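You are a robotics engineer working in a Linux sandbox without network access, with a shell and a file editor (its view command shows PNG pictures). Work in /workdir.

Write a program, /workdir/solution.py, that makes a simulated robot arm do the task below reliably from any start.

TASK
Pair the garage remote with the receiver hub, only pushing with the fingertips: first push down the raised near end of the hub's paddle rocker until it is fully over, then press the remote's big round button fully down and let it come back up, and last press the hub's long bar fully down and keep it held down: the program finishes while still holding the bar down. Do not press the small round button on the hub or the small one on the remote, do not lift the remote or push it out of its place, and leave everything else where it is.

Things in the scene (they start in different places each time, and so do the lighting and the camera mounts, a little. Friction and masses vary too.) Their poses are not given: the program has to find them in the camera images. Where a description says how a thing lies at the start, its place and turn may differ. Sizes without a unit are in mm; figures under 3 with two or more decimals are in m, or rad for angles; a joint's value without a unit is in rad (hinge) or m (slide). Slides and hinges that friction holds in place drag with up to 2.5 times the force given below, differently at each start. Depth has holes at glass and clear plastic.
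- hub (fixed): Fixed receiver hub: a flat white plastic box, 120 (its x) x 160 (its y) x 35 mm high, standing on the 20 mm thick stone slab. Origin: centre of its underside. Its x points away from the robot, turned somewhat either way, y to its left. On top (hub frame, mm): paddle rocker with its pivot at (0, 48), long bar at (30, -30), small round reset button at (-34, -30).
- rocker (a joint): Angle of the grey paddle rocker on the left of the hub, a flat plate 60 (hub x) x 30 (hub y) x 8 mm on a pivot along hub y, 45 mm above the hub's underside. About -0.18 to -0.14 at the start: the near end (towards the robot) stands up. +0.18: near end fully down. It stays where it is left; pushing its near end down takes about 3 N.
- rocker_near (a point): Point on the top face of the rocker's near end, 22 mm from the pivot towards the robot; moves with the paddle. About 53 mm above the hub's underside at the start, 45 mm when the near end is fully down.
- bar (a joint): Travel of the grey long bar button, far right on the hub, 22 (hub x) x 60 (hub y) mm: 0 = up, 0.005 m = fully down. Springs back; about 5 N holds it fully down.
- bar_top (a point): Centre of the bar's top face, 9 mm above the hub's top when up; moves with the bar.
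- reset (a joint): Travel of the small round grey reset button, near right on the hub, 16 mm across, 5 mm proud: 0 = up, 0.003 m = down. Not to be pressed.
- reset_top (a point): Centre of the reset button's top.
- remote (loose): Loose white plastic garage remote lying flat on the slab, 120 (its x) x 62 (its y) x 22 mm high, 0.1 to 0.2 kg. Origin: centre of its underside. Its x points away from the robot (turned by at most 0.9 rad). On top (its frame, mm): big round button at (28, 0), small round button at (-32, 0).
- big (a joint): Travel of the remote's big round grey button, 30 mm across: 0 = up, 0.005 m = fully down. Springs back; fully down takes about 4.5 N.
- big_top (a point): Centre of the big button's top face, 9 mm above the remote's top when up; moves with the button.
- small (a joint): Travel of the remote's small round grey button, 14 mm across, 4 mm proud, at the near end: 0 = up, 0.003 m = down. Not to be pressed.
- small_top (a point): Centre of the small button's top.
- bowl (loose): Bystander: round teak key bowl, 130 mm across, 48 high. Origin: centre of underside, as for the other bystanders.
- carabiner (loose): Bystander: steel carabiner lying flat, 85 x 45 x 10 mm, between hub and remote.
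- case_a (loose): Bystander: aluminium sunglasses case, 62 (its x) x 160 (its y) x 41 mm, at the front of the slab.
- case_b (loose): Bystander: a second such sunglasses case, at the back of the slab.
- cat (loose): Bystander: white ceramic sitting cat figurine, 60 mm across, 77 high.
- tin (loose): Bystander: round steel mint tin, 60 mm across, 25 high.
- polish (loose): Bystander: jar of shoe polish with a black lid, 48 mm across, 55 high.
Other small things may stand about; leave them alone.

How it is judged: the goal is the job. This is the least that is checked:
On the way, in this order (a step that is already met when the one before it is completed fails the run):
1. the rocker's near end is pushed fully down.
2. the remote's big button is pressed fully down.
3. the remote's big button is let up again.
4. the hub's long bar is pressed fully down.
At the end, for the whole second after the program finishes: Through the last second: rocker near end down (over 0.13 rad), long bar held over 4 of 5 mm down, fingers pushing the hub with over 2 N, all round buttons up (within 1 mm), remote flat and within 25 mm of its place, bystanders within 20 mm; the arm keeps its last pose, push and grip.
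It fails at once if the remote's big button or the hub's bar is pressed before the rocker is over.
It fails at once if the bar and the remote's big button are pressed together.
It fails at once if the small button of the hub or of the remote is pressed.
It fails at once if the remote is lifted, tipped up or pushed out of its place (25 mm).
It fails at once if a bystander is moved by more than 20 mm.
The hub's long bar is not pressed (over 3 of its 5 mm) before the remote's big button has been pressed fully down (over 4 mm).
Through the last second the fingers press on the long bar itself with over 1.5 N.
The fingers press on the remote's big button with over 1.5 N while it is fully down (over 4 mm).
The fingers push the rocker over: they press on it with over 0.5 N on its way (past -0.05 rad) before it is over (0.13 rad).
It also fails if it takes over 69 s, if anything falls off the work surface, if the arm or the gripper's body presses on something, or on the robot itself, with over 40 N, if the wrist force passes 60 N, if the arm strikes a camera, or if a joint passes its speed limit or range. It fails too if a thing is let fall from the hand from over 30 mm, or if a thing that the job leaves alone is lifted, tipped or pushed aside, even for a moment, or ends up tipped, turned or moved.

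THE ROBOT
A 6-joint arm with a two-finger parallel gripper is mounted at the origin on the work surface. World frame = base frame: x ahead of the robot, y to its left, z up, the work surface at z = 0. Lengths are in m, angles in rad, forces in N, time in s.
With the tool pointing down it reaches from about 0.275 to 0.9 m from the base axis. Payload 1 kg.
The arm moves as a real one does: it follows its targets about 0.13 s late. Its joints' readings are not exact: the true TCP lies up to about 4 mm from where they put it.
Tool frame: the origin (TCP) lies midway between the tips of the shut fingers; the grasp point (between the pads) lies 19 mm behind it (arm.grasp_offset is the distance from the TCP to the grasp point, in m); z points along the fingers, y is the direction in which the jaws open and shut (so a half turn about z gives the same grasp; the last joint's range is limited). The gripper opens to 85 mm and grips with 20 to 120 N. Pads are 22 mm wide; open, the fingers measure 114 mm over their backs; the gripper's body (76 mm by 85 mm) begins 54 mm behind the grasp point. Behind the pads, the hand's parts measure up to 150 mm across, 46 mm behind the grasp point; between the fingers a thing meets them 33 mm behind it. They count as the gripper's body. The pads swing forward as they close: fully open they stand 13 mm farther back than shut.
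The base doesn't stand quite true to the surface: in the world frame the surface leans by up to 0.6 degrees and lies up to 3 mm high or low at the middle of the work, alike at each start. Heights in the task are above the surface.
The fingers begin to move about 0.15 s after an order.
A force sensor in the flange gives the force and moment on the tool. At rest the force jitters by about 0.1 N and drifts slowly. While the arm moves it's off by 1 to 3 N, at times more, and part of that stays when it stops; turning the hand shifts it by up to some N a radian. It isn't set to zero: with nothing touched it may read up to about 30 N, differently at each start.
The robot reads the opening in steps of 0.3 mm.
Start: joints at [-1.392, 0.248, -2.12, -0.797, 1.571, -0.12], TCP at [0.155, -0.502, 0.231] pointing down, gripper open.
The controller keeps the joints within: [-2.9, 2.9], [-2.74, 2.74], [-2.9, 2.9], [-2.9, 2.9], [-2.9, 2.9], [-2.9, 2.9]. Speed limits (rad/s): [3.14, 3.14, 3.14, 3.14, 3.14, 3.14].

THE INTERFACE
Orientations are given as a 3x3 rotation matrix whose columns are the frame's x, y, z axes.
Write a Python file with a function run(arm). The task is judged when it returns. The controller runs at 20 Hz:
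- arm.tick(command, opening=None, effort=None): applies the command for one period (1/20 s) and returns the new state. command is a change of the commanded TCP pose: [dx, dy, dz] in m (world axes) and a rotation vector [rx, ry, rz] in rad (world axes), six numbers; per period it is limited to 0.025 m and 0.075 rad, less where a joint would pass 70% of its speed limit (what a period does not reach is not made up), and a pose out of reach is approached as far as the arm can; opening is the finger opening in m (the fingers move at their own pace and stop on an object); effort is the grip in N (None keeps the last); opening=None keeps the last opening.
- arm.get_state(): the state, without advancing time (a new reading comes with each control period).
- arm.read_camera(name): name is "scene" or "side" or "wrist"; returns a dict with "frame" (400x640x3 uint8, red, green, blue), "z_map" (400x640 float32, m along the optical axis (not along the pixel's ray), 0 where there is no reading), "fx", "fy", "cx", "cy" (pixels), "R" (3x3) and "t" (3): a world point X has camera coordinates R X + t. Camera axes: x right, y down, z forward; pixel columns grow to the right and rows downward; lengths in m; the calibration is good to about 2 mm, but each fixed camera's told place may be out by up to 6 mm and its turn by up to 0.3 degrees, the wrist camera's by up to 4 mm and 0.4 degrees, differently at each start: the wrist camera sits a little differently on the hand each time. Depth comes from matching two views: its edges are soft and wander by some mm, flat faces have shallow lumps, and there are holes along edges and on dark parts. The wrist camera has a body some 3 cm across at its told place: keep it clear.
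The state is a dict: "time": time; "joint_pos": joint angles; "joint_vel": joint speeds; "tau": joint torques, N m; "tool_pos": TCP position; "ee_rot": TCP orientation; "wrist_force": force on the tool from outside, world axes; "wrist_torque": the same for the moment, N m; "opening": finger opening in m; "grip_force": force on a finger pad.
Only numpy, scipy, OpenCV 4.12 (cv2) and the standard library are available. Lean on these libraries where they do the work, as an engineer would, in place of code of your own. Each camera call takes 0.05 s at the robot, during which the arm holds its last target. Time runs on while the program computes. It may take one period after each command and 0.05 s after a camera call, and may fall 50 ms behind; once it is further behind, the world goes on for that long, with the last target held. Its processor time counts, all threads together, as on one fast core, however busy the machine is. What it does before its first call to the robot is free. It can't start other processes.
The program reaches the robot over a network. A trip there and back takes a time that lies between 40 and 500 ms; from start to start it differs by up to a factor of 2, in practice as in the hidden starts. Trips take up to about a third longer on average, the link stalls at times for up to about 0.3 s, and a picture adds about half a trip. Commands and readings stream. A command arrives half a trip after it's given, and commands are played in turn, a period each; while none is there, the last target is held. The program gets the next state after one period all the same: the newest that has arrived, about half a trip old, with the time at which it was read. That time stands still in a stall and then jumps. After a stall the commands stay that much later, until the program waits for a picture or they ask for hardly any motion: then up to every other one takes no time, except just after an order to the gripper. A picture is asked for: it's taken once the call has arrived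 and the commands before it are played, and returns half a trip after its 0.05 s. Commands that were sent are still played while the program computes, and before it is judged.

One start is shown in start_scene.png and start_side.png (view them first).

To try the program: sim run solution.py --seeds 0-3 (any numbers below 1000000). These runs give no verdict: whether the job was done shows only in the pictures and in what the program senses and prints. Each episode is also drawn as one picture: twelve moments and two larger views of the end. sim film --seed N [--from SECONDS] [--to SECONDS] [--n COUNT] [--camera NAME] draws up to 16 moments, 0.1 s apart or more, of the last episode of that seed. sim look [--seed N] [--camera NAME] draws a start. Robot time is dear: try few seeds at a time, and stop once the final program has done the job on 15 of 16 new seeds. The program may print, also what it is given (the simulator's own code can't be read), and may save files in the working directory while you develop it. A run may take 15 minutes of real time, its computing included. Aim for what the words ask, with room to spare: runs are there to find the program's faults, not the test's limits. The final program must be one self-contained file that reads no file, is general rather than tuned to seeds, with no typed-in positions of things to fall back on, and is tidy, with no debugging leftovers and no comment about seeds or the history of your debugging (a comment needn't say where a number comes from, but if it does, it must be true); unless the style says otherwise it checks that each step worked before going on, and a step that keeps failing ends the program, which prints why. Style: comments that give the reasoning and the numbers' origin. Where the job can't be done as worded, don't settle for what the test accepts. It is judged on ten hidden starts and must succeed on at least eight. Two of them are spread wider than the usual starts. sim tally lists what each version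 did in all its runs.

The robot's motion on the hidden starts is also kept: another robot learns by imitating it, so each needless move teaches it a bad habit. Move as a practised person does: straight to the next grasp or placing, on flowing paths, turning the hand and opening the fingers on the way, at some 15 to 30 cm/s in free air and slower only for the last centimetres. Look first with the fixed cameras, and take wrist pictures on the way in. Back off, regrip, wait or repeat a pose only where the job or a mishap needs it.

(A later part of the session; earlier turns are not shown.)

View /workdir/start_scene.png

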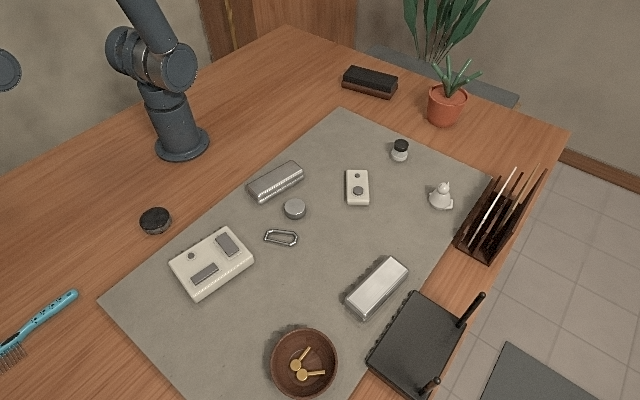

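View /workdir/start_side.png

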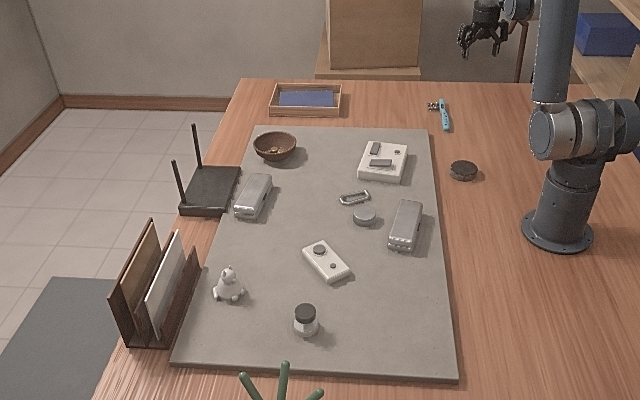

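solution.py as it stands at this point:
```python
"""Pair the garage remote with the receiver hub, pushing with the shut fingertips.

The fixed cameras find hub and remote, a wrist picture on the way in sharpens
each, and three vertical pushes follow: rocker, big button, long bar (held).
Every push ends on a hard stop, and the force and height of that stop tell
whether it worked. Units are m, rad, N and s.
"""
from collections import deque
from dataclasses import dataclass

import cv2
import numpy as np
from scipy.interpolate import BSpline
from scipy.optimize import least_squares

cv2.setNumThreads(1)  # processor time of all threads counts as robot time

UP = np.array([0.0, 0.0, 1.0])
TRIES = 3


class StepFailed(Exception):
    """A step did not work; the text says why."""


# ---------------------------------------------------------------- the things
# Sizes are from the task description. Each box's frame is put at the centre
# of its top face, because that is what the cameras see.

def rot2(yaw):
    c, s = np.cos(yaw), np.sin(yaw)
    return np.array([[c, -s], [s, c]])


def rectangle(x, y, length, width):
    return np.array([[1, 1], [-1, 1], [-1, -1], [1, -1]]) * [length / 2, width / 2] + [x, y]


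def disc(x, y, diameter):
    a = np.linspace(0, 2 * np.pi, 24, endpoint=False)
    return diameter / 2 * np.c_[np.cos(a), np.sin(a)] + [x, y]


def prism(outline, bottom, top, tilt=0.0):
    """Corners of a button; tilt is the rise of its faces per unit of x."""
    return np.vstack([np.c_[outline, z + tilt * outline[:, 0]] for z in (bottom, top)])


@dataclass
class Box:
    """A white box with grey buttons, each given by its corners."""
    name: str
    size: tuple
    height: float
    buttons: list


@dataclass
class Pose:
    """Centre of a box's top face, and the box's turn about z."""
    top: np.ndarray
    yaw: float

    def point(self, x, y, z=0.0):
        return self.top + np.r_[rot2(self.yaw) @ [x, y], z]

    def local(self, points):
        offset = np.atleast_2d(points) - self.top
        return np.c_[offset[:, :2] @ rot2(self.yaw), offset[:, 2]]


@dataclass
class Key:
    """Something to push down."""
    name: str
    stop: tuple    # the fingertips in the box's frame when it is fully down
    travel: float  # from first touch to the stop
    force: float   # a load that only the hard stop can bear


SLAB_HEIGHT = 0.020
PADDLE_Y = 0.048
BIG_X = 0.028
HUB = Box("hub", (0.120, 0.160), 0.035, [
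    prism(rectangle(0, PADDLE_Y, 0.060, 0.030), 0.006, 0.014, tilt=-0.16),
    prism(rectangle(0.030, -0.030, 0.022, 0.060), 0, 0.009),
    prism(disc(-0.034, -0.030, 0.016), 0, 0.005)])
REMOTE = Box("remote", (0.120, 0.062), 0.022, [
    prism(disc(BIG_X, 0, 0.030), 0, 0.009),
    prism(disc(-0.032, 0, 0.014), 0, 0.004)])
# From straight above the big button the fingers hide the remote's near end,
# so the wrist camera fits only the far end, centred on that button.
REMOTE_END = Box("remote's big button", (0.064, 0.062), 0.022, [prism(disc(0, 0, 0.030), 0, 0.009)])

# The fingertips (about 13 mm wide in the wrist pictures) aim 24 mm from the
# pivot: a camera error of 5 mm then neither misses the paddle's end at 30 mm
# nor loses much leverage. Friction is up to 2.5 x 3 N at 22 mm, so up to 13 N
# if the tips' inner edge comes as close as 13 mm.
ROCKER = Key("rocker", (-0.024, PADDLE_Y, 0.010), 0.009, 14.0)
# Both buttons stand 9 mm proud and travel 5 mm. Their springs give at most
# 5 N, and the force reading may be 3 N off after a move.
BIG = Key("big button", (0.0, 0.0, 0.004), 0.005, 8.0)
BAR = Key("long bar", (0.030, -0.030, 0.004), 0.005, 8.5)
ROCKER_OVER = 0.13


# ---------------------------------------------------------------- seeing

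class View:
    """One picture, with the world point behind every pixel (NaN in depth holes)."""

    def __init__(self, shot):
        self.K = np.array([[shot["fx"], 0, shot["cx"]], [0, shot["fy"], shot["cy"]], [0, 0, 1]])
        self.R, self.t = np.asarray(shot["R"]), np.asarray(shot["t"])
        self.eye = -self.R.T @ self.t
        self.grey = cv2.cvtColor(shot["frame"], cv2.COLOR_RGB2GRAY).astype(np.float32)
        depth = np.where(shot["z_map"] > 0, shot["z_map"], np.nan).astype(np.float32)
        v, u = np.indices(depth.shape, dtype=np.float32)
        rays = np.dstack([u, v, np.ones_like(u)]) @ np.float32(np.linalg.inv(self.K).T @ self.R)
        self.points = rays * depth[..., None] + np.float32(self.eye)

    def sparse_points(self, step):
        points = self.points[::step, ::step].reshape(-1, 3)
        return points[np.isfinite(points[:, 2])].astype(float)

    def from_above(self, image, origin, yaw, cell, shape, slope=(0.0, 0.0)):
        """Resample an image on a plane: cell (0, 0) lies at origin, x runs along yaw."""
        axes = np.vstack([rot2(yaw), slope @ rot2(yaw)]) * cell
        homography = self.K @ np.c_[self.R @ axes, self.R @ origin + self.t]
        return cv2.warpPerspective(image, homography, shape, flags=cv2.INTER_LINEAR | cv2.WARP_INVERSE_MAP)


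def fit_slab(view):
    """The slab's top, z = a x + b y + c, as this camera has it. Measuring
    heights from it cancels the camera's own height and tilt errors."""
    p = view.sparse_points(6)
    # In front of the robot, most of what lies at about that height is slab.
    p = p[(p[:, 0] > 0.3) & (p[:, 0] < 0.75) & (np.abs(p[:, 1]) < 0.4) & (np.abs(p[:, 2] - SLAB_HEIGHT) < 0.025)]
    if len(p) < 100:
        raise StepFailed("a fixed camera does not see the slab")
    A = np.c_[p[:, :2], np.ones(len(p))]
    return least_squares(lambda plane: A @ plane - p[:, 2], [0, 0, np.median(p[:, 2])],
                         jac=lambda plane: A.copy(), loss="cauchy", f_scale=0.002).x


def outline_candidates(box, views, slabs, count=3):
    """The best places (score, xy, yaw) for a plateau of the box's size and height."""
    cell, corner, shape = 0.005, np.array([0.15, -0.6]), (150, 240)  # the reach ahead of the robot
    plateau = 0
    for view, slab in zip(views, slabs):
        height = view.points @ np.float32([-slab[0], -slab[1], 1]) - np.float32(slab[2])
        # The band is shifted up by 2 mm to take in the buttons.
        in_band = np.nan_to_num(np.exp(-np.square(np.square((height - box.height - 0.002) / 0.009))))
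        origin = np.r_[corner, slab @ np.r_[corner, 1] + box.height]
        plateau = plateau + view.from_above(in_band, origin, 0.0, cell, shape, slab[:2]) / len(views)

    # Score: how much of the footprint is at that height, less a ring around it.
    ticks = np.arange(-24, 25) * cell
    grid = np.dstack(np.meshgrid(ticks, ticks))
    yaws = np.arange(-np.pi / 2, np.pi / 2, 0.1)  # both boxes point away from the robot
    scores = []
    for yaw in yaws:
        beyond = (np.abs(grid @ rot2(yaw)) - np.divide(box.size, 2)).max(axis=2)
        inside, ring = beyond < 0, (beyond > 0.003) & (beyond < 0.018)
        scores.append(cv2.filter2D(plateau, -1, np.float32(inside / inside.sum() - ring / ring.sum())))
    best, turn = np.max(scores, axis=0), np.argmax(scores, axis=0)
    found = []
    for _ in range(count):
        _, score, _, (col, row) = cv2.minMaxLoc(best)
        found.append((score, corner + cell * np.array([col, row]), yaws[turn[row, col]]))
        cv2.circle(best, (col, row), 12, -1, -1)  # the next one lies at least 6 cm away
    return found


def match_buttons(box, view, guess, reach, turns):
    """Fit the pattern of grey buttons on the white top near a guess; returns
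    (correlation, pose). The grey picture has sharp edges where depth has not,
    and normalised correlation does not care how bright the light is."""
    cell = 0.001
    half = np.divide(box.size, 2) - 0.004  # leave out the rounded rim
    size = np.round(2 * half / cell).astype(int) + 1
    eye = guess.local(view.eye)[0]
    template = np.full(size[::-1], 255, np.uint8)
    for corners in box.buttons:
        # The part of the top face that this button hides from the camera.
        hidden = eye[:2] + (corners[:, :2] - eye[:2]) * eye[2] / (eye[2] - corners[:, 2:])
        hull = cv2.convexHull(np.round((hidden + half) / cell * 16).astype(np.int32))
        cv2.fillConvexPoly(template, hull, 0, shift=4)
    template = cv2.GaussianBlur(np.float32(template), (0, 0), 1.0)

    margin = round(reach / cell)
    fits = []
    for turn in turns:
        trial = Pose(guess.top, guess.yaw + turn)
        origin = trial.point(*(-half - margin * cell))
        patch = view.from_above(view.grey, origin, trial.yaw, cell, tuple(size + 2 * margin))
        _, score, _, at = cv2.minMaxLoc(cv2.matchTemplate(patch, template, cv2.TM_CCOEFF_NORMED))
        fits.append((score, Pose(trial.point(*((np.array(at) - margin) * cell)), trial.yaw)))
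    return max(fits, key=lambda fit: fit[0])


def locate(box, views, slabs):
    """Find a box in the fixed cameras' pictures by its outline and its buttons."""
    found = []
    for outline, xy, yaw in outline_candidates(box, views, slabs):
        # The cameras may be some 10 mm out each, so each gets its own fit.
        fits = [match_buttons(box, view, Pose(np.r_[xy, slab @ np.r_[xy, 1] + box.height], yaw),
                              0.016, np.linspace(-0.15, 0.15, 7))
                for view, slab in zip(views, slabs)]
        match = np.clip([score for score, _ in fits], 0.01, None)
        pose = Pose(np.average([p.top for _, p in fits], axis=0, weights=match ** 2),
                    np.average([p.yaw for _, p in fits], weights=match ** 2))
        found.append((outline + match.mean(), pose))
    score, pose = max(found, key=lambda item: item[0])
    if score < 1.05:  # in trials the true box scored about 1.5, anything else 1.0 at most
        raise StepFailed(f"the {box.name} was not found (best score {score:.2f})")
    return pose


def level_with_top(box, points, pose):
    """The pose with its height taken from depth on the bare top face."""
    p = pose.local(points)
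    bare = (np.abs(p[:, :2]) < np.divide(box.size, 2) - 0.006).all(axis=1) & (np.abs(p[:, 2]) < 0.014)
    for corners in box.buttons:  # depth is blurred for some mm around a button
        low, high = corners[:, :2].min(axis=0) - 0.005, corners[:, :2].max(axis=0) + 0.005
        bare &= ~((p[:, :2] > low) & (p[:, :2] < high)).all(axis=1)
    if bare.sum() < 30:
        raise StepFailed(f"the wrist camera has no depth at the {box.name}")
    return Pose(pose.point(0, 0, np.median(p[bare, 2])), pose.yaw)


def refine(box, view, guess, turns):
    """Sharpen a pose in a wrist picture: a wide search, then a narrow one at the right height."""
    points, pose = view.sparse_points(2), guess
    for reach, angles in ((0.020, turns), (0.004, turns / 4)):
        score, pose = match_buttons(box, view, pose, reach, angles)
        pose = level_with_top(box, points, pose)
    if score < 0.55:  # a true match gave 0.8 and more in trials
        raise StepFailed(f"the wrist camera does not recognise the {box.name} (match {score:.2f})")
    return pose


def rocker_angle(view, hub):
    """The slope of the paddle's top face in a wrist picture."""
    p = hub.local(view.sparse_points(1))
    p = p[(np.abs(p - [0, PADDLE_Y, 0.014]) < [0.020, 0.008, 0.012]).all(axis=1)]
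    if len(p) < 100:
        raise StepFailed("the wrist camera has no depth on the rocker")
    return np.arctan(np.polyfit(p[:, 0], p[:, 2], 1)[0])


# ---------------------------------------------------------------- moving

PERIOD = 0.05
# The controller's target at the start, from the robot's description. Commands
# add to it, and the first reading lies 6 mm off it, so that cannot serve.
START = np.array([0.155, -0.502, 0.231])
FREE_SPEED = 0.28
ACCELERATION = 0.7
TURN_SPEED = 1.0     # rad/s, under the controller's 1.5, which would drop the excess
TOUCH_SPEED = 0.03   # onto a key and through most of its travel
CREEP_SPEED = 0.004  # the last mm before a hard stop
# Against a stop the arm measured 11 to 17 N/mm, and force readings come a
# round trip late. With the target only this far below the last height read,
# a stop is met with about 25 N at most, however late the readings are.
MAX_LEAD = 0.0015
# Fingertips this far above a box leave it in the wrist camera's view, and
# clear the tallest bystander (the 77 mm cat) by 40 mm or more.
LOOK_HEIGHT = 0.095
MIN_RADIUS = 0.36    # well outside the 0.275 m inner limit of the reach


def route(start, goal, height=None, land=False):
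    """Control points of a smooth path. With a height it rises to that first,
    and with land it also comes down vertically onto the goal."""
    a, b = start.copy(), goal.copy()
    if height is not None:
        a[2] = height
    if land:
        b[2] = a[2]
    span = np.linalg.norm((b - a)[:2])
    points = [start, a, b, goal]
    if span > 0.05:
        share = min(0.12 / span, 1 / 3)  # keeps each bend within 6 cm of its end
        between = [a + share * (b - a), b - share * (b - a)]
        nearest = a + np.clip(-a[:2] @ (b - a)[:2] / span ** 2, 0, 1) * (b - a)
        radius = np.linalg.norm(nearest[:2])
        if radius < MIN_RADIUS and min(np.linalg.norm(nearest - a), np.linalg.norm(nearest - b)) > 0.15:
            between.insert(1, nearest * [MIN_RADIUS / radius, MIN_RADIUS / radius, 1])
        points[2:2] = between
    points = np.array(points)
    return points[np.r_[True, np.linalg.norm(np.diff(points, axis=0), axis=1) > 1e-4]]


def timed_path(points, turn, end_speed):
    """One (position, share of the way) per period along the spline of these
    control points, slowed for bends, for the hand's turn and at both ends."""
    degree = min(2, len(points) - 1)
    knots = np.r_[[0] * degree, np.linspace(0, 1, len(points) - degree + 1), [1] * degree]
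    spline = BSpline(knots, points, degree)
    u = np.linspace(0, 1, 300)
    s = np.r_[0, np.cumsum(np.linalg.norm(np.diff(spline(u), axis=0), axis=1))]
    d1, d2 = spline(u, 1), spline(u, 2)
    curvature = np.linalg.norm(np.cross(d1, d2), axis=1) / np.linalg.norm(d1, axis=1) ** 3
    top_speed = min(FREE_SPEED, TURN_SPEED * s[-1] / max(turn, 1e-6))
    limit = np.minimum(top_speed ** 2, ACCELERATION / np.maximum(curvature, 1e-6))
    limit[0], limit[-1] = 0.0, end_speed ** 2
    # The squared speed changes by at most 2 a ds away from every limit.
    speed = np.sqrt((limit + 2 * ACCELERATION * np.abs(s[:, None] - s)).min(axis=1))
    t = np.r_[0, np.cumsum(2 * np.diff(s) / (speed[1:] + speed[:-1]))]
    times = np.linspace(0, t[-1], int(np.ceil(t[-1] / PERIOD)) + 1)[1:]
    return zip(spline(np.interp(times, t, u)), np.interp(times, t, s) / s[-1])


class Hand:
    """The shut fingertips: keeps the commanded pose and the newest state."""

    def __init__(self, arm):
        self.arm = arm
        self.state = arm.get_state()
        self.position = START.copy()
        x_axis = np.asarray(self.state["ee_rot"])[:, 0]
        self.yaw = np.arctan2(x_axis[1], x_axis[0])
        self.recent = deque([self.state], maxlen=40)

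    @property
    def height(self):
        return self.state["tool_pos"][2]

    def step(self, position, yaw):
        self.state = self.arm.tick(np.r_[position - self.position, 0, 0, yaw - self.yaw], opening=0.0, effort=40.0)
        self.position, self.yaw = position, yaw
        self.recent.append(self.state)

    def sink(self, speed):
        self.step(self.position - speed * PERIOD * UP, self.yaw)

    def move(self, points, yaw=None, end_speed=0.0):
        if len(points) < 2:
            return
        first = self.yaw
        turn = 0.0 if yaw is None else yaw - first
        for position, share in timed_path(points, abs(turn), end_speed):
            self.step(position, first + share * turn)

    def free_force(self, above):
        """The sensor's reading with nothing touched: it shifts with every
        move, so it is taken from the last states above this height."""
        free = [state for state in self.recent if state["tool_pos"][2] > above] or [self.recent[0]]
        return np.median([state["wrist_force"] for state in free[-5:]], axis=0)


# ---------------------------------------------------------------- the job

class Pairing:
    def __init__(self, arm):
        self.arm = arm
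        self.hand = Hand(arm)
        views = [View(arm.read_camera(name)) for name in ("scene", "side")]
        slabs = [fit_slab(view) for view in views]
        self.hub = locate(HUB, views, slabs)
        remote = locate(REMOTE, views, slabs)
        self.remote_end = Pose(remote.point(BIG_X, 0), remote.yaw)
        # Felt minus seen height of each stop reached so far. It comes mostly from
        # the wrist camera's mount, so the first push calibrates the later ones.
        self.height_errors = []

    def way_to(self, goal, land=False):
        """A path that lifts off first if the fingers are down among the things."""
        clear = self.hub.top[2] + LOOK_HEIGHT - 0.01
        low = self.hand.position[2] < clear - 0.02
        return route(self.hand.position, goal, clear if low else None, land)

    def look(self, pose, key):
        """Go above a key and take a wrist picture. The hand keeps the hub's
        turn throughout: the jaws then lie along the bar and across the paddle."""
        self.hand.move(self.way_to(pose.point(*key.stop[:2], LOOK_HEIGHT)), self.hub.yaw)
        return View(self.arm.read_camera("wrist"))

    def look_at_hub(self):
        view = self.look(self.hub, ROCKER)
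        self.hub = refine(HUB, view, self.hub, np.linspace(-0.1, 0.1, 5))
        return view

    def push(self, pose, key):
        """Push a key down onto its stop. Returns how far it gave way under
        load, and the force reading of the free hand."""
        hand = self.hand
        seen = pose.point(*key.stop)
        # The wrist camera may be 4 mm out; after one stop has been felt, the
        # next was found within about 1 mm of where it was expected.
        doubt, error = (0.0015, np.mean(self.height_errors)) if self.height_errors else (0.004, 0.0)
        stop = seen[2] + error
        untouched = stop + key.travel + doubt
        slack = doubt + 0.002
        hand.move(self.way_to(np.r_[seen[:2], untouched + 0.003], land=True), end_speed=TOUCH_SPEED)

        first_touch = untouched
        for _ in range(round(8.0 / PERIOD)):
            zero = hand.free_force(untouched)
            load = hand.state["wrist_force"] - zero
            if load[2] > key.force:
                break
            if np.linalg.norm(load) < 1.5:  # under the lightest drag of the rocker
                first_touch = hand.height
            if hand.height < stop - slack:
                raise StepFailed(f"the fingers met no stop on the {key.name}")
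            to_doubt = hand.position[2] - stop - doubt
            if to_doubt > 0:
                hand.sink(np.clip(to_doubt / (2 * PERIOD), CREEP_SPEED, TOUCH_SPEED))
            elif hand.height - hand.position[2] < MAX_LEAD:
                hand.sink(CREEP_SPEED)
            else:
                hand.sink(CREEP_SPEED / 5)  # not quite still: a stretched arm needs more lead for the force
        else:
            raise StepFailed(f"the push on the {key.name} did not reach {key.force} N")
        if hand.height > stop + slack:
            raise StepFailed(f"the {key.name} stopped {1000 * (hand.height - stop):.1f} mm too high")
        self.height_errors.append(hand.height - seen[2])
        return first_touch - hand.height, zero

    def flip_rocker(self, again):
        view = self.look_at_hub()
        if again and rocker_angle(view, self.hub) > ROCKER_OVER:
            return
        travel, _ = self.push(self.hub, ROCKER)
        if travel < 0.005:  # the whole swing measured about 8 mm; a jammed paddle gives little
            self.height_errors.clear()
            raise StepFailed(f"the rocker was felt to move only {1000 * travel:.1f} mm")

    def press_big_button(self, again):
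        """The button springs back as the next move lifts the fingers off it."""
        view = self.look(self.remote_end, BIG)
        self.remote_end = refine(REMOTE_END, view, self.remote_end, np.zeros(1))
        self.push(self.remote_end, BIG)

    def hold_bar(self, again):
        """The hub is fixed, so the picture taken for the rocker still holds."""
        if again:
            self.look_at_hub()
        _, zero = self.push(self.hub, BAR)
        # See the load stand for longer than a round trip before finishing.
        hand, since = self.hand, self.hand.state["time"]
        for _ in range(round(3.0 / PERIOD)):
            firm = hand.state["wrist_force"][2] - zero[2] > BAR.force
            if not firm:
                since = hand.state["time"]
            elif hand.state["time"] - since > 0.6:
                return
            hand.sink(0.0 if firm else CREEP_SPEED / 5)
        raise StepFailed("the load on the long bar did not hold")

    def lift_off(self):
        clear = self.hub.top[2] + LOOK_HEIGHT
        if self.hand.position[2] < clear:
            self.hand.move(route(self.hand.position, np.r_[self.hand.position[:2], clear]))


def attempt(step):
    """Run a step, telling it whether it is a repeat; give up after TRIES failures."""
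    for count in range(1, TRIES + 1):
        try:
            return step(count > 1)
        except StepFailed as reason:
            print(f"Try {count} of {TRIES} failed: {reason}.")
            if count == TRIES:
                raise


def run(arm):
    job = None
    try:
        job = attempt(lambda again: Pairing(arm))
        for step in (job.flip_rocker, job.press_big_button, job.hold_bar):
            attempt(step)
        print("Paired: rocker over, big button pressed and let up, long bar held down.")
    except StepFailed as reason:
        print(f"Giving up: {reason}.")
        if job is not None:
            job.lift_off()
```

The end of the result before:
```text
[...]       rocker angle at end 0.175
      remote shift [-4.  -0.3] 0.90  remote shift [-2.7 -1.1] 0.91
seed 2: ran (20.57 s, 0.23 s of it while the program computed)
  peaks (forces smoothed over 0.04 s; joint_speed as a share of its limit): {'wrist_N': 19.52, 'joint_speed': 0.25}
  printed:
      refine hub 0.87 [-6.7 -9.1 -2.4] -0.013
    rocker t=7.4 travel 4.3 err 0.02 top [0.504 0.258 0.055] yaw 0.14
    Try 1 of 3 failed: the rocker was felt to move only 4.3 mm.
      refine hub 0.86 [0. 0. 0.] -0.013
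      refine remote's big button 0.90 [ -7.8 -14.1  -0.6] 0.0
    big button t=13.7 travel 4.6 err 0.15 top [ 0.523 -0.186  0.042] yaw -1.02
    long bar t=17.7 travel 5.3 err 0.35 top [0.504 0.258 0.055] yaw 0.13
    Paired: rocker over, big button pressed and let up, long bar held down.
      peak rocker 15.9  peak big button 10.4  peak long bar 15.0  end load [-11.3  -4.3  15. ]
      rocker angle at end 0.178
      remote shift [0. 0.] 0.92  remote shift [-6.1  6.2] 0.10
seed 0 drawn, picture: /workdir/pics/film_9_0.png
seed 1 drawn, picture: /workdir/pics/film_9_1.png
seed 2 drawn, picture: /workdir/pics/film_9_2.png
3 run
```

```bash
cd /workdir; cat > t4.py <<'E'
import pickle,glob,numpy as np,sys
np.set_printoptions(precision=1,suppress=True,linewidth=150)
for f in sorted(glob.glob('data/run*')):
    log,sh,ev=pickle.load(open(f,'rb'))
    cmd=np.array([.155,-.502,.231])+np.cumsum([l[0][:3] for l in log],0)
    for n,i,j,z,top,yaw in ev:
        if (n=='rocker' and abs(top[0]-.504)<.003) or (n=='big button' and abs(top[0]-.647)<.003):
            print(f,n,i,j)
            for k in range(i+8,j+18): print(k,'%.2f'%log[k][1]['time'],cmd[k]*1e3,log[k][1]['tool_pos']*1e3,log[k][1]['wrist_force']-z)
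E
python3 t4.py
```

View /workdir/pics/film_9_2.png

```text
data/run3508.pkl rocker 71 131
79 4.89 [473.5 302.1  99.4] [475.7 308.  143.5] [ 0.4 -1.   0.5]
80 4.94 [473.4 302.   92.5] [474.7 306.8 136.5] [ 0.5 -0.8  0.2]
81 5.00 [473.4 302.   87.2] [474.1 305.9 126.8] [-0.3 -0.2 -1.7]
82 5.04 [473.4 302.   83.5] [473.6 305.2 118.8] [-1.  -0.5 -0.3]
83 5.09 [473.4 302.   81.3] [472.7 304.4 109. ] [ 0.7 -1.  -2.1]
84 5.14 [473.4 302.   79.8] [472.  303.9 100.3] [-0.2 -1.  -0.9]
85 5.19 [473.4 302.   78.3] [471.8 303.7  93.2] [ 0.6 -0.3 -1.5]
86 5.25 [473.4 302.   76.8] [471.7 303.6  87.1] [ 0.7  0.1 -1. ]
87 5.30 [473.4 302.   75.3] [471.8 303.4  83.5] [-0.   0.3 -1.4]
88 5.35 [473.4 302.   73.8] [472.2 303.3  81.7] [-0.1 -0.1 -0.3]
89 5.40 [473.4 302.   72.3] [472.8 303.4  80.5] [-0.   0.3  0.1]
90 5.44 [473.4 302.   70.8] [473.1 303.3  79.5] [-0.1  0.3  0.3]
91 5.49 [473.4 302.   70. ] [473.2 303.1  78. ] [0. 0. 0.]
92 5.54 [473.4 302.   69.7] [473.2 302.9  76.5] [-0.5 -0.2  0. ]
93 5.60 [473.4 302.   69.5] [473.2 302.7  74.6] [ 0.3  0.3 -0.1]
94 5.65 [473.4 302.   69.3] [473.2 302.7  73.2] [-2.2 -0.8  4.1]
95 5.69 [473.4 302.   69.2] [472.9 302.7  72.2] [-2.4 -1.2  3.9]
96 5.74 [473.4 302.   69.2] [472.6 302.6  71. ] [-1.9 -1.2  3.4]
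97 5.79 [473.4 302.   69.2] [472.5 302.6  70.4] [-2.6 -0.9  3.3]
98 5.84 [473.4 302.   69. ] [472.4 302.6  70. ] [-3.1 -1.3  3.9]
99 5.89 [473.4 302.   68.8] [472.4 302.5  69.6] [-3.3 -1.2  3.7]
100 5.94 [473.4 302.   68.6] [472.6 302.6  69.6] [-1.9 -0.1  1.7]
101 5.99 [473.4 302.   68.4] [473.2 302.3  69.7] [ 0.2 -0.   0.9]
102 6.05 [473.4 302.   68.2] [473.2 302.4  69.6] [-1. -0.  2.]
103 6.10 [473.4 302.   68. ] [473.3 302.3  69.6] [-1.5 -0.4  3.1]
104 6.15 [473.4 302.   67.9] [473.2 302.4  69.4] [-1.6 -0.4  3.3]
105 6.19 [473.4 302.   67.9] [473.2 302.4  69.3] [-2.2 -0.8  4.2]
106 6.24 [473.4 302.   67.7] [473.2 302.4  69.1] [-2.3 -1.1  4.4]
107 6.29 [473.4 302.   67.5] [473.2 302.4  68.9] [-2.2 -1.2  4.6]
108 6.34 [473.4 302.   67.3] [473.1 302.3  68.7] [-2.  -1.2  4.4]
109 6.40 [473.4 302.   67.1] [473.1 302.3  68.5] [-2.3 -1.4  4.4]
110 6.45 [473.4 302.   66.9] [473.1 302.3  68.3] [-2.3 -1.2  4.7]
111 6.50 [473.4 302.   66.7] [473.1 302.3  68.1] [-2.6 -1.4  4.1]
112 6.55 [473.4 302.   66.5] [473.  302.3  67.9] [-2.3 -1.1  4.3]
113 6.59 [473.4 302.   66.3] [473.  302.3  67.7] [-2.6 -0.9  4.4]
114 6.65 [473.4 302.   66.1] [473.  302.3  67.4] [-2.7 -0.9  4.1]
115 6.70 [473.4 302.   65.9] [473.  302.3  67.2] [-2.3 -0.9  4.2]
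116 6.75 [473.4 302.   65.7] [472.9 302.3  67. ] [-2.2 -0.6  4.2]
117 6.79 [473.4 302.   65.5] [472.9 302.3  66.8] [-2.2 -0.5  4.1]
118 6.84 [473.4 302.   65.3] [472.9 302.3  66.6] [-2.3 -0.6  4.3]
119 6.90 [473.4 302.   65.1] [472.9 302.3  66.3] [-2.4 -0.5  4.2]
120 6.95 [473.4 302.   64.9] [472.9 302.3  66.1] [-2.4 -0.5  4.1]
121 7.00 [473.4 302.   64.7] [472.9 302.3  65.9] [-2.4 -0.4  4.3]
122 7.04 [473.4 302.   64.5] [472.9 302.3  65.7] [-2.6 -0.7  4.2]
123 7.10 [473.4 302.   64.3] [472.9 302.3  65.6] [-3.9 -1.1  5.8]
124 7.15 [473.4 302.   64.1] [472.9 302.3  65.6] [-4.8 -1.3  7.6]
125 7.20 [473.4 302.   63.9] [473.  302.3  65.5] [-5.7 -2.1  8.7]
126 7.25 [473.4 302.   63.8] [473.  302.3  65.5] [-7.  -2.4  9.8]
127 7.30 [473.4 302.   63.8] [473.  302.4  65.4] [-7.7 -2.9 11.5]
128 7.35 [473.4 302.   63.8] [473.  302.4  65.4] [-8.9 -3.2 12.7]
129 7.40 [473.4 302.   63.7] [473.  302.4  65.3] [-9.9 -3.8 14.2]
130 7.43 [473.4 302.   63.7] [473.  302.4  65.3] [-10.1  -4.1  14.7]
131 7.50 [473.4 302.   64.5] [473.  302.4  65.3] [-10.3  -4.   15.2]
132 7.54 [473.4 302.   66.8] [473.  302.4  65.3] [-10.4  -4.   15.1]
133 7.59 [473.4 302.   70.6] [473.  302.4  65.3] [-10.7  -4.   15.7]
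134 7.64 [473.4 302.   76. ] [473.  302.4  65.3] [-10.5  -4.1  15.7]
135 7.69 [473.4 302.   82.9] [473.  302.4  65.3] [-10.9  -4.1  15.9]
136 7.75 [473.4 302.   91.4] [473.  302.4  65.4] [-8.5 -3.  11.2]
137 7.79 [473.4 302.  101.4] [472.8 302.2  65.8] [-1.   1.8 -0.6]
138 7.84 [473.4 302.  112.6] [472.3 301.   67.7] [-0.5 -1.3 -2.3]
139 7.90 [473.4 302.  122.6] [471.7 301.1  73.4] [-1.  -0.8 -1.9]
140 7.95 [473.4 302.  131. ] [471.9 301.   80.8] [-0.4 -0.7 -0.9]
141 8.00 [473.4 302.  138. ] [471.5 300.6  88.9] [ 0.8 -0.5 -0.5]
142 8.04 [473.4 302.  143.4] [470.7 300.6  96.4] [-0.3  0.9 -1.3]
143 8.10 [473.4 302.  147.2] [471.4 300.7 108.7] [ 1.3 -0.9  1.1]
144 8.14 [473.4 302.  149.5] [472.  301.  117.4] [ 0.4 -0.3  0.4]
145 8.20 [473.4 302.  150.3] [472.3 301.4 127.8] [ 0.6 -0.2  0.3]
146 8.50 [473.5 300.8 150.3] [472.3 301.2 148.6] [ 1.1 -0.6 -0.8]
147 8.54 [473.8 298.6 150.2] [472.2 301.2 148.7] [ 0.8 -0.4 -0.9]
148 8.59 [474.3 294.4 150.1] [472.3 301.3 148.8] [ 0.8 -0.6 -1.3]
data/run3510.pkl big button 180 231
188 10.59 [646.8 243.6  77.4] [647.9 244.6 126.6] [1.  0.  1.3]
189 10.64 [646.8 243.6  69.8] [648.4 244.7 119. ] [ 0.1 -0.5  1.1]
190 10.69 [646.8 243.6  63.9] [648.  244.6 108.6] [-0.2 -0.7  0.6]
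191 10.74 [646.8 243.6  59.8] [647.3 244.4  97.1] [ 0.   0.3 -0.2]
192 10.79 [646.8 243.6  57.4] [646.6 244.2  86.1] [-0.5  1.2 -0.4]
193 10.84 [646.8 243.6  55.9] [646.2 244.1  76.6] [-0.9  0.9 -0.1]
194 10.89 [646.8 243.6  54.4] [646. 244.  69.] [-0.2  0.4 -0.9]
195 10.94 [646.8 243.6  52.9] [646.  244.   63.4] [0.1 0.8 0. ]
196 10.98 [646.8 243.6  51.4] [646.  244.   60.2] [0. 0. 0.]
197 11.04 [646.8 243.6  50.4] [646.3 244.2  57.7] [-0.4 -0.  -0.1]
198 11.09 [646.8 243.6  49.9] [646.9 244.3  56.6] [-0.3 -0.1  0.2]
199 11.14 [646.8 243.6  49.7] [647.1 244.3  55.6] [ 0.1  0.1 -0.1]
200 11.19 [646.8 243.6  49.5] [647.1 244.4  54.1] [-0.2  0.3  0.7]
201 11.24 [646.8 243.6  49.3] [647.  244.3  52.7] [-0.3  0.2  1. ]
202 11.28 [646.8 243.6  49.2] [647.  244.3  52.1] [-0.7 -0.4  1.8]
203 11.34 [646.8 243.6  49.2] [647.  244.3  51.5] [-1.  -0.1  2.1]
204 11.39 [646.8 243.6  49.2] [647.  244.4  51.2] [-0.4 -0.2  2.3]
205 11.44 [646.8 243.6  49.1] [647.  244.3  50.9] [-0.7 -0.7  2.7]
206 11.49 [646.8 243.6  49.1] [647.  244.3  50.7] [-0.5 -0.4  2.7]
207 11.54 [646.8 243.6  49. ] [647.  244.3  50.6] [-0.6 -0.2  3. ]
208 11.59 [646.8 243.6  49. ] [647.  244.3  50.5] [-0.3 -0.4  3. ]
209 11.64 [646.8 243.6  48.8] [647.  244.3  50.4] [ 0.1 -0.2  3. ]
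210 11.69 [646.8 243.6  48.8] [647.  244.3  50.3] [ 0.  -0.2  2.9]
211 11.74 [646.8 243.6  48.7] [647.  244.3  50.2] [ 0.5 -0.1  3.1]
212 11.79 [646.8 243.6  48.5] [647.  244.3  50.1] [ 0.5 -0.1  3. ]
213 11.84 [646.8 243.6  48.5] [647.  244.3  50. ] [ 0.5 -0.4  3.5]
214 11.89 [646.8 243.6  48.4] [647.  244.3  49.9] [1.1 0.  3.3]
215 11.94 [646.8 243.6  48.2] [647.  244.3  49.8] [ 1.  -0.1  3.4]
216 11.99 [646.8 243.6  48.2] [647.  244.3  49.7] [ 1.5 -0.3  3.6]
217 12.04 [646.8 243.6  48. ] [647.  244.3  49.5] [ 1.8 -0.   3.5]
218 12.09 [646.8 243.6  48. ] [647.  244.3  49.5] [1.8 0.  3.7]
219 12.13 [646.8 243.6  47.9] [646.9 244.3  49.3] [1.3 0.  3.7]
220 12.19 [646.8 243.6  47.7] [646.7 244.2  49.1] [1.4 0.4 3.9]
221 12.24 [646.8 243.6  47.5] [646.7 244.2  48.9] [1.5 0.3 4.2]
222 12.29 [646.8 243.6  47.3] [646.6 244.2  48.7] [1.6 0.4 4.4]
223 12.34 [646.8 243.6  47.1] [646.6 244.2  48.6] [1.5 0.1 4.1]
224 12.39 [646.8 243.6  46.9] [646.6 244.2  48.5] [1.6 0.  4.3]
225 12.44 [646.8 243.6  46.9] [646.6 244.2  48.3] [1.4 0.1 4.9]
226 12.49 [646.8 243.6  46.7] [646.6 244.2  48.1] [1.3 0.4 5.1]
227 12.54 [646.8 243.6  46.5] [646.6 244.2  48. ] [1.2 0.4 5. ]
228 12.59 [646.8 243.6  46.3] [646.6 244.2  47.9] [0.4 0.6 6.5]
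229 12.64 [646.8 243.6  46.2] [646.6 244.2  47.8] [-0.6  0.   7.7]
230 12.69 [646.8 243.6  46.2] [646.7 244.2  47.8] [-1.3  0.1  8.6]
231 12.74 [646.8 243.6  47.7] [646.7 244.2  47.8] [-2.1 -0.6  9.3]
232 12.79 [646.8 243.6  49.8] [646.7 244.2  47.8] [-3.1 -0.5 10.4]
233 12.84 [646.8 243.5  54. ] [646.7 244.2  47.8] [-3.4 -0.7 10.8]
234 12.89 [646.7 243.3  60.1] [646.7 244.2  47.8] [-3.4 -0.9 10.6]
235 12.94 [646.6 242.8  67.8] [646.7 244.2  47.8] [-3.1 -0.8 10.8]
236 12.99 [646.4 241.8  77.3] [646.6 244.2  47.9] [0.9 0.1 6. ]
237 13.04 [645.9 239.9  88.4] [645.8 243.9  48.7] [1.3 0.8 3.7]
238 13.09 [645.2 236.6 100.9] [644.5 243.5  51.6] [1.2 1.5 0.7]
239 13.14 [644.1 232.2 112.1] [642.8 243.2  56.5] [-0.3  1.1 -0.7]
240 13.19 [642.8 226.9 121.1] [642.  242.7  64. ] [-0.9  0.9 -1.3]
241 13.24 [641.4 220.8 128.3] [642.4 241.8  74.7] [ 1.5  1.1 -0.9]
242 13.29 [639.8 213.9 133.9] [642.7 239.8  86.7] [ 0.7  1.4 -0.4]
243 13.34 [638.  206.1 137.9] [642.5 236.7  98.7] [ 1.   0.1 -0.4]
244 13.39 [635.9 197.3 140.6] [642.1 232.5 109.8] [-0.4  1.7 -0. ]
245 13.44 [633.5 187.2 141.7] [641.3 227.3 119.2] [-0.9  0.1  0.1]
246 13.49 [630.7 175.5 141.7] [639.8 221.2 126.4] [-1.   0.2  0.7]
247 13.54 [627.6 162.2 141.7] [638.1 214.1 131.8] [-0.3  0.9  0.7]
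248 13.59 [624.4 148.7 141.7] [636.1 206.2 135.8] [-0.2 -0.1  0. ]
```

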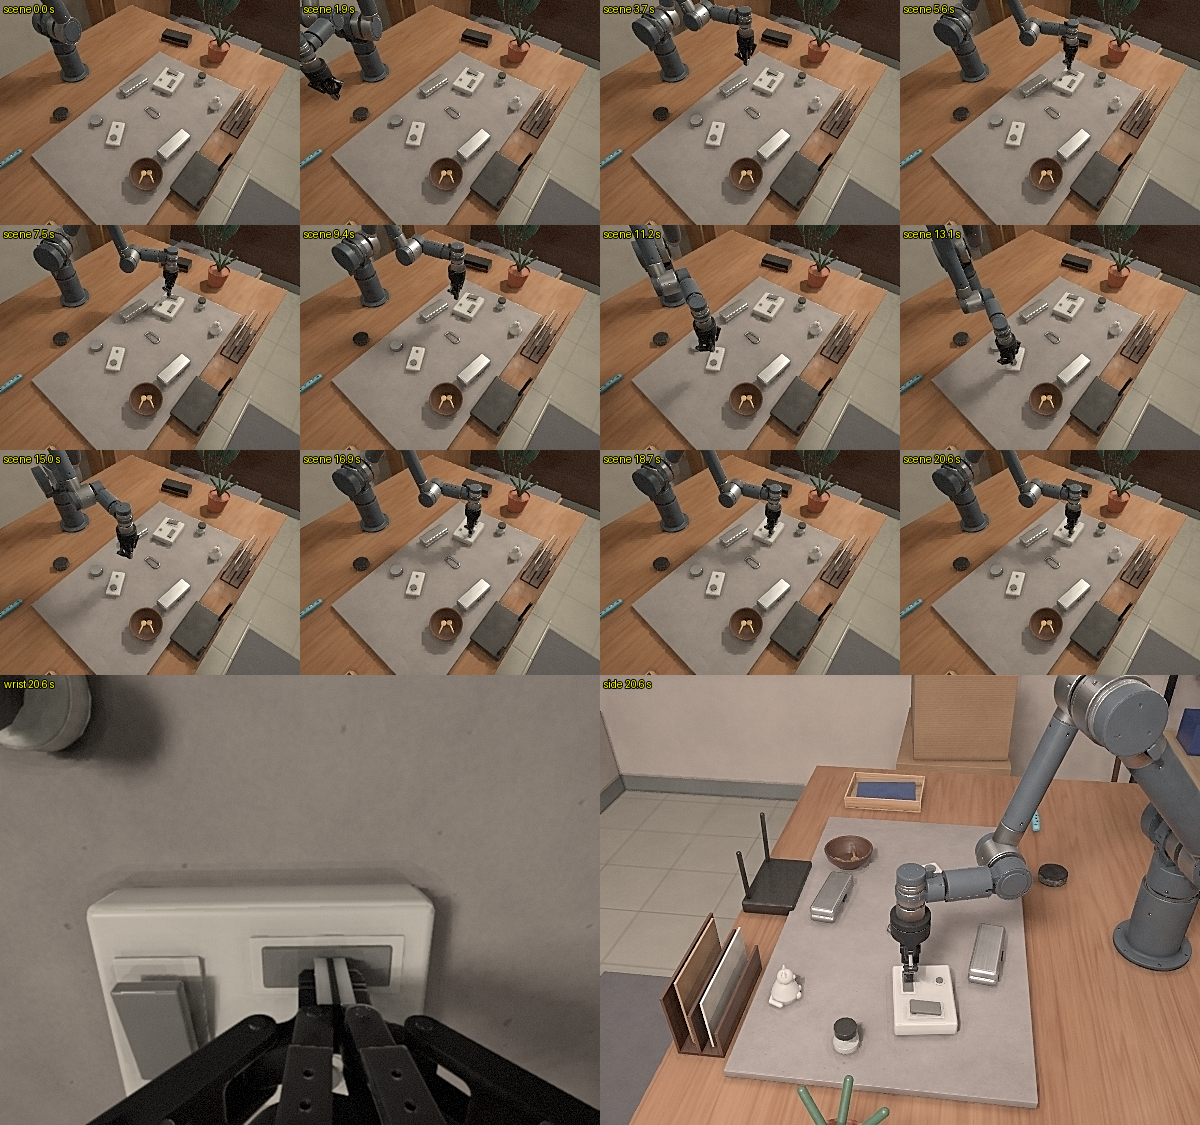

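```bash
cd /workdir; python3 - <<'E'
s=open('solution.py').read()
def rep(a,b):
    global s
    assert s.count(a)==1,a
    s=s.replace(a,b)
rep('''        first_touch = untouched
        for _''','''        first_touch, touching = untouched, False
        for _''')
rep('''            if np.linalg.norm(load) < 1.5:  # under the lightest drag of the rocker
                first_touch = hand.height
''','''            # 2 N is just under the rocker's lightest drag: 3 N at 22 mm, met at 30 mm.
            touching = touching or (hand.height < untouched and np.linalg.norm(load) > 2.0)
            if not touching:
                first_touch = hand.height
''')
rep('MAX_LEAD = 0.0015','MAX_LEAD = 0.0018')
rep('a stop is met with about 25 N at most, however late the readings are.','late readings cannot drive the push much beyond 30 N.')
rep('''MIN_RADIUS = 0.36 ''','''# The arm strays sideways by some mm while it speeds up, which would drag the
# remote: it leaves a key slowly for this far (the lead, 5 mm of spring, 2 spare).
RELEASE = 0.009
MIN_RADIUS = 0.36 ''')
rep('def timed_path(points, turn, end_speed):','def timed_path(points, turn, slow_start, end_speed):')
rep('''    limit[0], limit[-1]''','''    limit[s < slow_start] = TOUCH_SPEED ** 2
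    limit[0], limit[-1]''')
rep('''        self.recent = deque([self.state], maxlen=40)
''','''        self.recent = deque([self.state], maxlen=40)
        self.on_key = False
''')
rep('''    def sink(self, speed):
''','''    def sink(self, speed):
        self.on_key = True
''')
rep('''timed_path(points, abs(turn), end_speed):
            self.step(position, first + share * turn)
''','''timed_path(points, abs(turn), RELEASE if self.on_key else 0.0, end_speed):
            self.step(position, first + share * turn)
        self.on_key = False
''')
rep('''        self.hub = refine(HUB, view, self.hub, np.linspace(-0.1, 0.1, 5))
''','''        hub = refine(HUB, view, self.hub, np.linspace(-0.1, 0.1, 5))
        # The fixed cameras are out by much the same at the remote.
        self.remote_end.top += hub.top - self.hub.top
        self.hub = hub
''')
rep('(0.020, turns)','(0.025, turns)')
open('solution.py','w').write(s)
E
python3 - <<'E'
import pickle,glob,numpy as np
for f in sorted(glob.glob('/workdir/data/run*')):
    log,sh,ev=pickle.load(open(f,'rb'))
    F=np.array([l[1]['wrist_force'] for l in log]); n=np.linalg.norm(F-ev[0][3],axis=1); k=n.argmax()
    print(k,len(log),n[k],[(e[0],e[2]) for e in ev], (F[:25]-F[0]).round(0).tolist())
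E
mkdir -p old; mv data/run* old/; cat solution.py devtail.py > dev.py; sim run dev.py --seeds 1-4
```

```text
168 368 18.818095748774965 [('rocker', 165), ('big button', 275), ('long bar', 356)] [[0.0, 0.0, 0.0], [-0.0, 0.0, -0.0], [-0.0, -0.0, -0.0], [-0.0, -0.0, -0.0], [-0.0, -1.0, -1.0], [-0.0, 0.0, -1.0], [-1.0, -1.0, -0.0], [-1.0, -1.0, -0.0], [-0.0, -1.0, -1.0], [0.0, 0.0, -1.0], [-2.0, 0.0, -0.0], [-2.0, -1.0, -0.0], [-1.0, -0.0, -2.0], [-1.0, 1.0, -1.0], [-1.0, -1.0, -1.0], [-1.0, 1.0, -1.0], [-1.0, 1.0, -1.0], [-1.0, 1.0, 0.0], [-0.0, 0.0, 1.0], [-1.0, -0.0, -1.0], [-1.0, 1.0, -0.0], [-2.0, 0.0, -1.0], [-1.0, 0.0, -1.0], [-0.0, 0.0, -0.0], [-1.0, 0.0, 0.0]]
135 338 19.676816690250373 [('rocker', 131), ('big button', 247), ('long bar', 326)] [[0.0, 0.0, 0.0], [-0.0, 0.0, 0.0], [-0.0, -0.0, 0.0], [-0.0, -0.0, 0.0], [-0.0, -0.0, -0.0], [-1.0, -1.0, 0.0], [-0.0, -1.0, 1.0], [-0.0, -2.0, 0.0], [-0.0, -1.0, 0.0], [-1.0, -2.0, 1.0], [-1.0, -2.0, 1.0], [-0.0, -1.0, 0.0], [0.0, -2.0, 0.0], [-1.0, -1.0, -1.0], [1.0, -1.0, -1.0], [-0.0, 0.0, -1.0], [0.0, -1.0, -1.0], [-0.0, 0.0, -1.0], [0.0, 1.0, -0.0], [0.0, -1.0, -0.0], [-0.0, -1.0, -1.0], [-1.0, -1.0, -0.0], [-1.0, -0.0, -0.0], [-0.0, 0.0, -1.0], [-1.0, -0.0, 2.0]]
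143 316 17.650690271403448 [('rocker', 141), ('big button', 231), ('long bar', 304)] [[0.0, 0.0, 0.0], [0.0, -0.0, 0.0], [-0.0, 0.0, -0.0], [0.0, -0.0, 0.0], [-0.0, -0.0, -0.0], [-1.0, 0.0, -0.0], [-0.0, -1.0, 0.0], [-1.0, -1.0, 1.0], [-1.0, -0.0, 0.0], [-1.0, -0.0, -1.0], [-1.0, -0.0, -0.0], [-0.0, -0.0, -0.0], [0.0, 0.0, 2.0], [1.0, 0.0, 1.0], [2.0, 1.0, -0.0], [3.0, 1.0, -1.0], [1.0, 1.0, 0.0], [1.0, 1.0, 0.0], [0.0, 3.0, -1.0], [-0.0, 3.0, -1.0], [1.0, 1.0, -0.0], [-0.0, 1.0, -1.0], [0.0, 2.0, 1.0], [1.0, 2.0, 2.0], [1.0, 1.0, 1.0]]
seed 1: ran (18.11 s, 0.23 s of it while the program computed)
  peaks (forces smoothed over 0.04 s; joint_speed as a share of its limit): {'wrist_N': 23.51, 'joint_speed': 0.21}
  printed:
      refine hub 0.82 [-2.6 -3.4 -1.3] 0.0
    rocker t=6.4 travel 8.8 err -1.26 top [ 0.522 -0.116  0.057] yaw 0.13
      refine remote's big button 0.88 [3.8 2.3 1.4] 0.0
    big button t=11.3 travel 3.7 err -1.75 top [0.647 0.243 0.046] yaw 0.08
    long bar t=15.4 travel 4.7 err -1.20 top [ 0.522 -0.116  0.057] yaw 0.13
    Paired: rocker over, big button pressed and let up, long bar held down.
      peak rocker 19.1  peak big button 10.6  peak long bar 15.9  end load [-9.7  5.4 15.6]
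      rocker angle at end 0.169
      remote shift [-1.9 -1.2] 0.89  remote shift [-2.7 -1.1] 0.91
seed 2: ran (19.27 s, 0.23 s of it while the program computed)
  peaks (forces smoothed over 0.04 s; joint_speed as a share of its limit): {'wrist_N': 21.5, 'joint_speed': 0.25}
  printed:
      refine hub 0.87 [-6.7 -9.1 -2.4] -0.013
    rocker t=7.3 travel 9.3 err 0.01 top [0.504 0.258 0.055] yaw 0.14
      refine remote's big button 0.89 [-1.3 -5.5  1.9] 0.0
    big button t=12.5 travel 4.6 err 0.05 top [ 0.522 -0.187  0.042] yaw -1.02
    long bar t=16.5 travel 5.7 err 0.38 top [0.504 0.258 0.055] yaw 0.14
    Paired: rocker over, big button pressed and let up, long bar held down.
      peak rocker 17.2  peak big button 12.7  peak long bar 16.5  end load [-11.5  -6.3  16.4]
      rocker angle at end 0.176
      remote shift [-1.9  1.2] 0.92  remote shift [-6.7  7. ] 0.11
seed 3: ran (17.64 s, 0.23 s of it while the program computed)
  peaks (forces smoothed over 0.04 s; joint_speed as a share of its limit): {'wrist_N': 22.97, 'joint_speed': 0.22}
  printed:
      refine hub 0.81 [-1.5 -2.4  0.7] 0.013
    rocker t=6.0 travel 8.0 err -0.63 top [ 0.588 -0.276  0.057] yaw 0.24
      refine remote's big button 0.90 [3.  1.  2.5] 0.0
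    big button t=10.8 travel 4.7 err -1.10 top [0.491 0.134 0.043] yaw -0.92
    long bar t=15.0 travel 6.4 err -0.30 top [ 0.588 -0.276  0.057] yaw 0.24
    Paired: rocker over, big button pressed and let up, long bar held down.
      peak rocker 16.8  peak big button 14.1  peak long bar 12.9  end load [-8.   6.7 12.9]
      rocker angle at end 0.176
      remote shift [-2.2 -0.4] 0.93  remote shift [-2.  1.] 0.92
seed 4: ran (18.32 s, 0.22 s of it while the program computed)
  peaks (forces smoothed over 0.04 s; joint_speed as a share of its limit): {'wrist_N': 19.68, 'joint_speed': 0.24}
  printed:
      refine hub 0.85 [ 5.4 -4.6 -3.4] 0.025
    rocker t=7.3 travel 8.4 err 5.46 top [0.559 0.231 0.051] yaw -0.55
      refine remote's big button 0.87 [-2.1 -0.8  0.9] 0.0
    big button t=12.0 travel 5.3 err 4.29 top [ 0.513 -0.075  0.038] yaw -0.10
    long bar t=15.7 travel 4.5 err 4.68 top [0.559 0.231 0.051] yaw -0.55
    Paired: rocker over, big button pressed and let up, long bar held down.
      peak rocker 14.7  peak big button 12.8  peak long bar 15.5  end load [-11.7  -4.3  15.2]
      rocker angle at end 0.160
      remote shift [-0.1 -1. ] 0.93  remote shift [-0.1  1. ] 0.89
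seed 1 drawn, picture: /workdir/pics/film_13_1.png
seed 2 drawn, picture: /workdir/pics/film_13_2.png
seed 3 drawn, picture: /workdir/pics/film_13_3.png
seed 4 drawn, picture: /workdir/pics/film_13_4.png
4 run
```

```bash
cd /workdir; python3 - <<'E'
s=open('solution.py').read()
def rep(a,b):
    global s
    assert s.count(a)==1,a
    s=s.replace(a,b)
rep('''        # The wrist camera may be 4 mm out; after one stop has been felt, the
        # next was found within about 1 mm of where it was expected.
        doubt, error = (0.0015, np.mean(self.height_errors)) if self.height_errors else (0.004, 0.0)
        stop = seen[2] + error
        untouched = stop + key.travel + doubt
        slack = doubt + 0.002
''','''        # The fingers creep from `doubt` above the expected stop, and a stop more
        # than `slack` off is not this key's.
        if self.height_errors:
            # Measured: within about 1 mm. A miss would land 4 mm lower, on the box.
            stop, doubt, slack = seen[2] + np.mean(self.height_errors), 0.0015, 0.003
        else:
            # The wrist camera's mount (4 mm) and calibration (2 mm) are not yet known.
            stop, doubt, slack = seen[2], 0.005, 0.009
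        untouched = stop + key.travel + doubt
''')
rep('def locate(box, views, slabs):\n    """Find a box in the fixed cameras\' pictures by its outline and its buttons."""',
    'def locate(box, views, slabs, taken=None):\n    """Find a box in the fixed cameras\' pictures by its outline and its buttons,\n    away from the pose of a box that is already taken."""')
rep('''    for outline, xy, yaw in outline_candidates(box, views, slabs):
''','''    for outline, xy, yaw in outline_candidates(box, views, slabs):
        if taken is not None and np.linalg.norm(xy - taken.top[:2]) < 0.085:
            continue  # hub and remote touch at 91 mm: this is a piece of the other box
''')
rep('''key=lambda item: item[0])
    if score < 1.05:  # in trials the true box scored about 1.5, anything else 1.0 at most
''','''key=lambda item: item[0], default=(0.0, None))
    if score < 0.85:  # measured: about 1.5 for the true box, under 0.8 for other things
''')
rep('locate(REMOTE, views, slabs)','locate(REMOTE, views, slabs, taken=self.hub)')
rep('round(8.0 / PERIOD)','round(10.0 / PERIOD)')
open('solution.py','w').write(s)
E
cat solution.py devtail.py > dev.py; sim run dev.py --seeds 5-8
cat > t5.py <<'E'
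import solution as S,glob,pickle,numpy as np
for f in sorted(glob.glob('data/cap*')+glob.glob('data/run*')):
    d=pickle.load(open(f,'rb'))
    c=[d['scene'],d['side']] if isinstance(d,dict) else [d[1][0][1],d[1][1][1]]
    V=[S.View(x) for x in c];sl=[S.fit_slab(v) for v in V];h=S.locate(S.HUB,V,sl)
    for b in(S.HUB,S.REMOTE):
        o=[]
        for sc,xy,yaw in S.outline_candidates(b,V,sl):
            if b is S.REMOTE and np.linalg.norm(xy-h.top[:2])<.085: continue
            m=[S.match_buttons(b,v,S.Pose(np.r_[xy,s@np.r_[xy,1]+b.height],yaw),.016,np.linspace(-.15,.15,7))[0] for v,s in zip(V,sl)]
            o.append(round(sc+np.clip(m,.01,None).mean(),2))
        print(b.name,*o,end='   ')
    print()
E
python3 t5.py
```

```text
seed 5: ran (17.1 s, 0.23 s of it while the program computed)
  peaks (forces smoothed over 0.04 s; joint_speed as a share of its limit): {'wrist_N': 23.1, 'joint_speed': 0.2}
  printed:
      refine hub 0.87 [ 0.1 -5.4 -3.4] 0.0
    rocker t=5.1 travel 8.5 err 4.26 top [ 0.499 -0.183  0.052] yaw -0.37
      refine remote's big button 0.89 [3.8 1.7 0.1] 0.0
    big button t=10.0 travel 4.8 err 2.86 top [0.476 0.268 0.039] yaw -0.90
    long bar t=14.4 travel 5.6 err 3.24 top [ 0.499 -0.183  0.052] yaw -0.37
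    Paired: rocker over, big button pressed and let up, long bar held down.
      peak rocker 18.7  peak big button 12.2  peak long bar 16.0  end load [-9.5  7.8 15.8]
      rocker angle at end 0.164
      remote shift [-2.2 -0.3] 0.85  remote shift [-2.  -0.3] 0.93
seed 6: ran (19.1 s, 0.23 s of it while the program computed)
  peaks (forces smoothed over 0.04 s; joint_speed as a share of its limit): {'wrist_N': 29.12, 'joint_speed': 0.26}
  printed:
      refine hub 0.85 [ 0.3 -5.4 -1.4] -0.037
    rocker t=7.8 travel 8.6 err -1.81 top [0.448 0.248 0.057] yaw 0.44
      refine remote's big button 0.85 [ 0.1 -2.   0.2] 0.0
    big button t=12.8 travel 4.7 err -2.38 top [ 0.56  -0.099  0.045] yaw 0.05
    long bar t=16.4 travel 4.5 err -1.77 top [0.448 0.248 0.057] yaw 0.44
    Paired: rocker over, big button pressed and let up, long bar held down.
      peak rocker 18.8  peak big button 12.4  peak long bar 15.9  end load [-10.7  -6.3  15.8]
      rocker angle at end 0.177
      remote shift [-2.  -0.1] 0.88  remote shift [-0.4 -6.3] -0.03
seed 7: ran (17.58 s, 0.23 s of it while the program computed)
  peaks (forces smoothed over 0.04 s; joint_speed as a share of its limit): {'wrist_N': 22.18, 'joint_speed': 0.21}
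  printed:
      refine hub 0.89 [-1.4 -2.9  0.1] 0.0
    rocker t=5.9 travel 9.7 err 0.99 top [ 0.607 -0.191  0.055] yaw -0.12
      refine remote's big button 0.96 [ 0.   0.  -0.1] 0.0
    big button t=10.5 travel 5.3 err 0.50 top [0.475 0.221 0.042] yaw 0.68
    long bar t=15.0 travel 4.9 err 1.01 top [ 0.607 -0.191  0.055] yaw -0.12
    Paired: rocker over, big button pressed and let up, long bar held down.
      peak rocker 17.5  peak big button 12.9  peak long bar 14.2  end load [-10.7   3.9  14. ]
      rocker angle at end 0.164
      remote shift [-2.2 -0.5] 0.94  remote shift [-2.3 -0.5] 0.91
seed 8: ran (19.78 s, 0.23 s of it while the program computed)
  peaks (forces smoothed over 0.04 s; joint_speed as a share of its limit): {'wrist_N': 23.1, 'joint_speed': 0.25}
  printed:
      refine hub 0.84 [-0.7  1.9  7.6] 0.0
    rocker t=7.5 travel 8.2 err 0.10 top [0.526 0.216 0.056] yaw 0.38
      refine remote's big button 0.80 [ 0.3  0.9 -1.7] 0.0
    big button t=12.9 travel 4.7 err -0.36 top [ 0.591 -0.245  0.043] yaw -0.35
    long bar t=17.1 travel 6.0 err 0.02 top [0.526 0.216 0.056] yaw 0.38
    Paired: rocker over, big button pressed and let up, long bar held down.
      peak rocker 18.7  peak big button 11.6  peak long bar 16.7  end load [-12.1  -4.1  16.5]
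      rocker angle at end 0.172
      remote shift [-2.8  1. ] 0.89  remote shift [18.4 17. ] 0.22
seed 5 drawn, picture: /workdir/pics/film_17_5.png
seed 6 drawn, picture: /workdir/pics/film_17_6.png
seed 7 drawn, picture: /workdir/pics/film_17_7.png
seed 8 drawn, picture: /workdir/pics/film_17_8.png
4 run
hub 1.59 0.58 0.62   remote 1.7 0.54 0.69   
hub 1.54 0.71 0.57   remote 1.62 0.62   
hub 1.45 0.76 0.66   remote 1.53 0.61   
hub 1.52 0.65 0.66   remote 1.69 0.59 0.54   
hub 1.45 0.76 0.66   remote 1.53 0.61   
hub 1.59 0.58 0.62   remote 1.7 0.54 0.69   
hub 1.54 0.71 0.57   remote 1.62 0.62   
hub 1.65 0.62 0.66   remote 1.59 0.51 0.72   
hub 1.59 0.62 0.72   remote 1.64 0.65 0.49   
hub 1.56 0.66 0.75   remote 1.48 0.79 0.59   
hub 1.61 0.51 0.46   remote 1.67 0.77 0.51   
hub 1.6 0.62 0.55   remote 1.65 0.65 0.72
```

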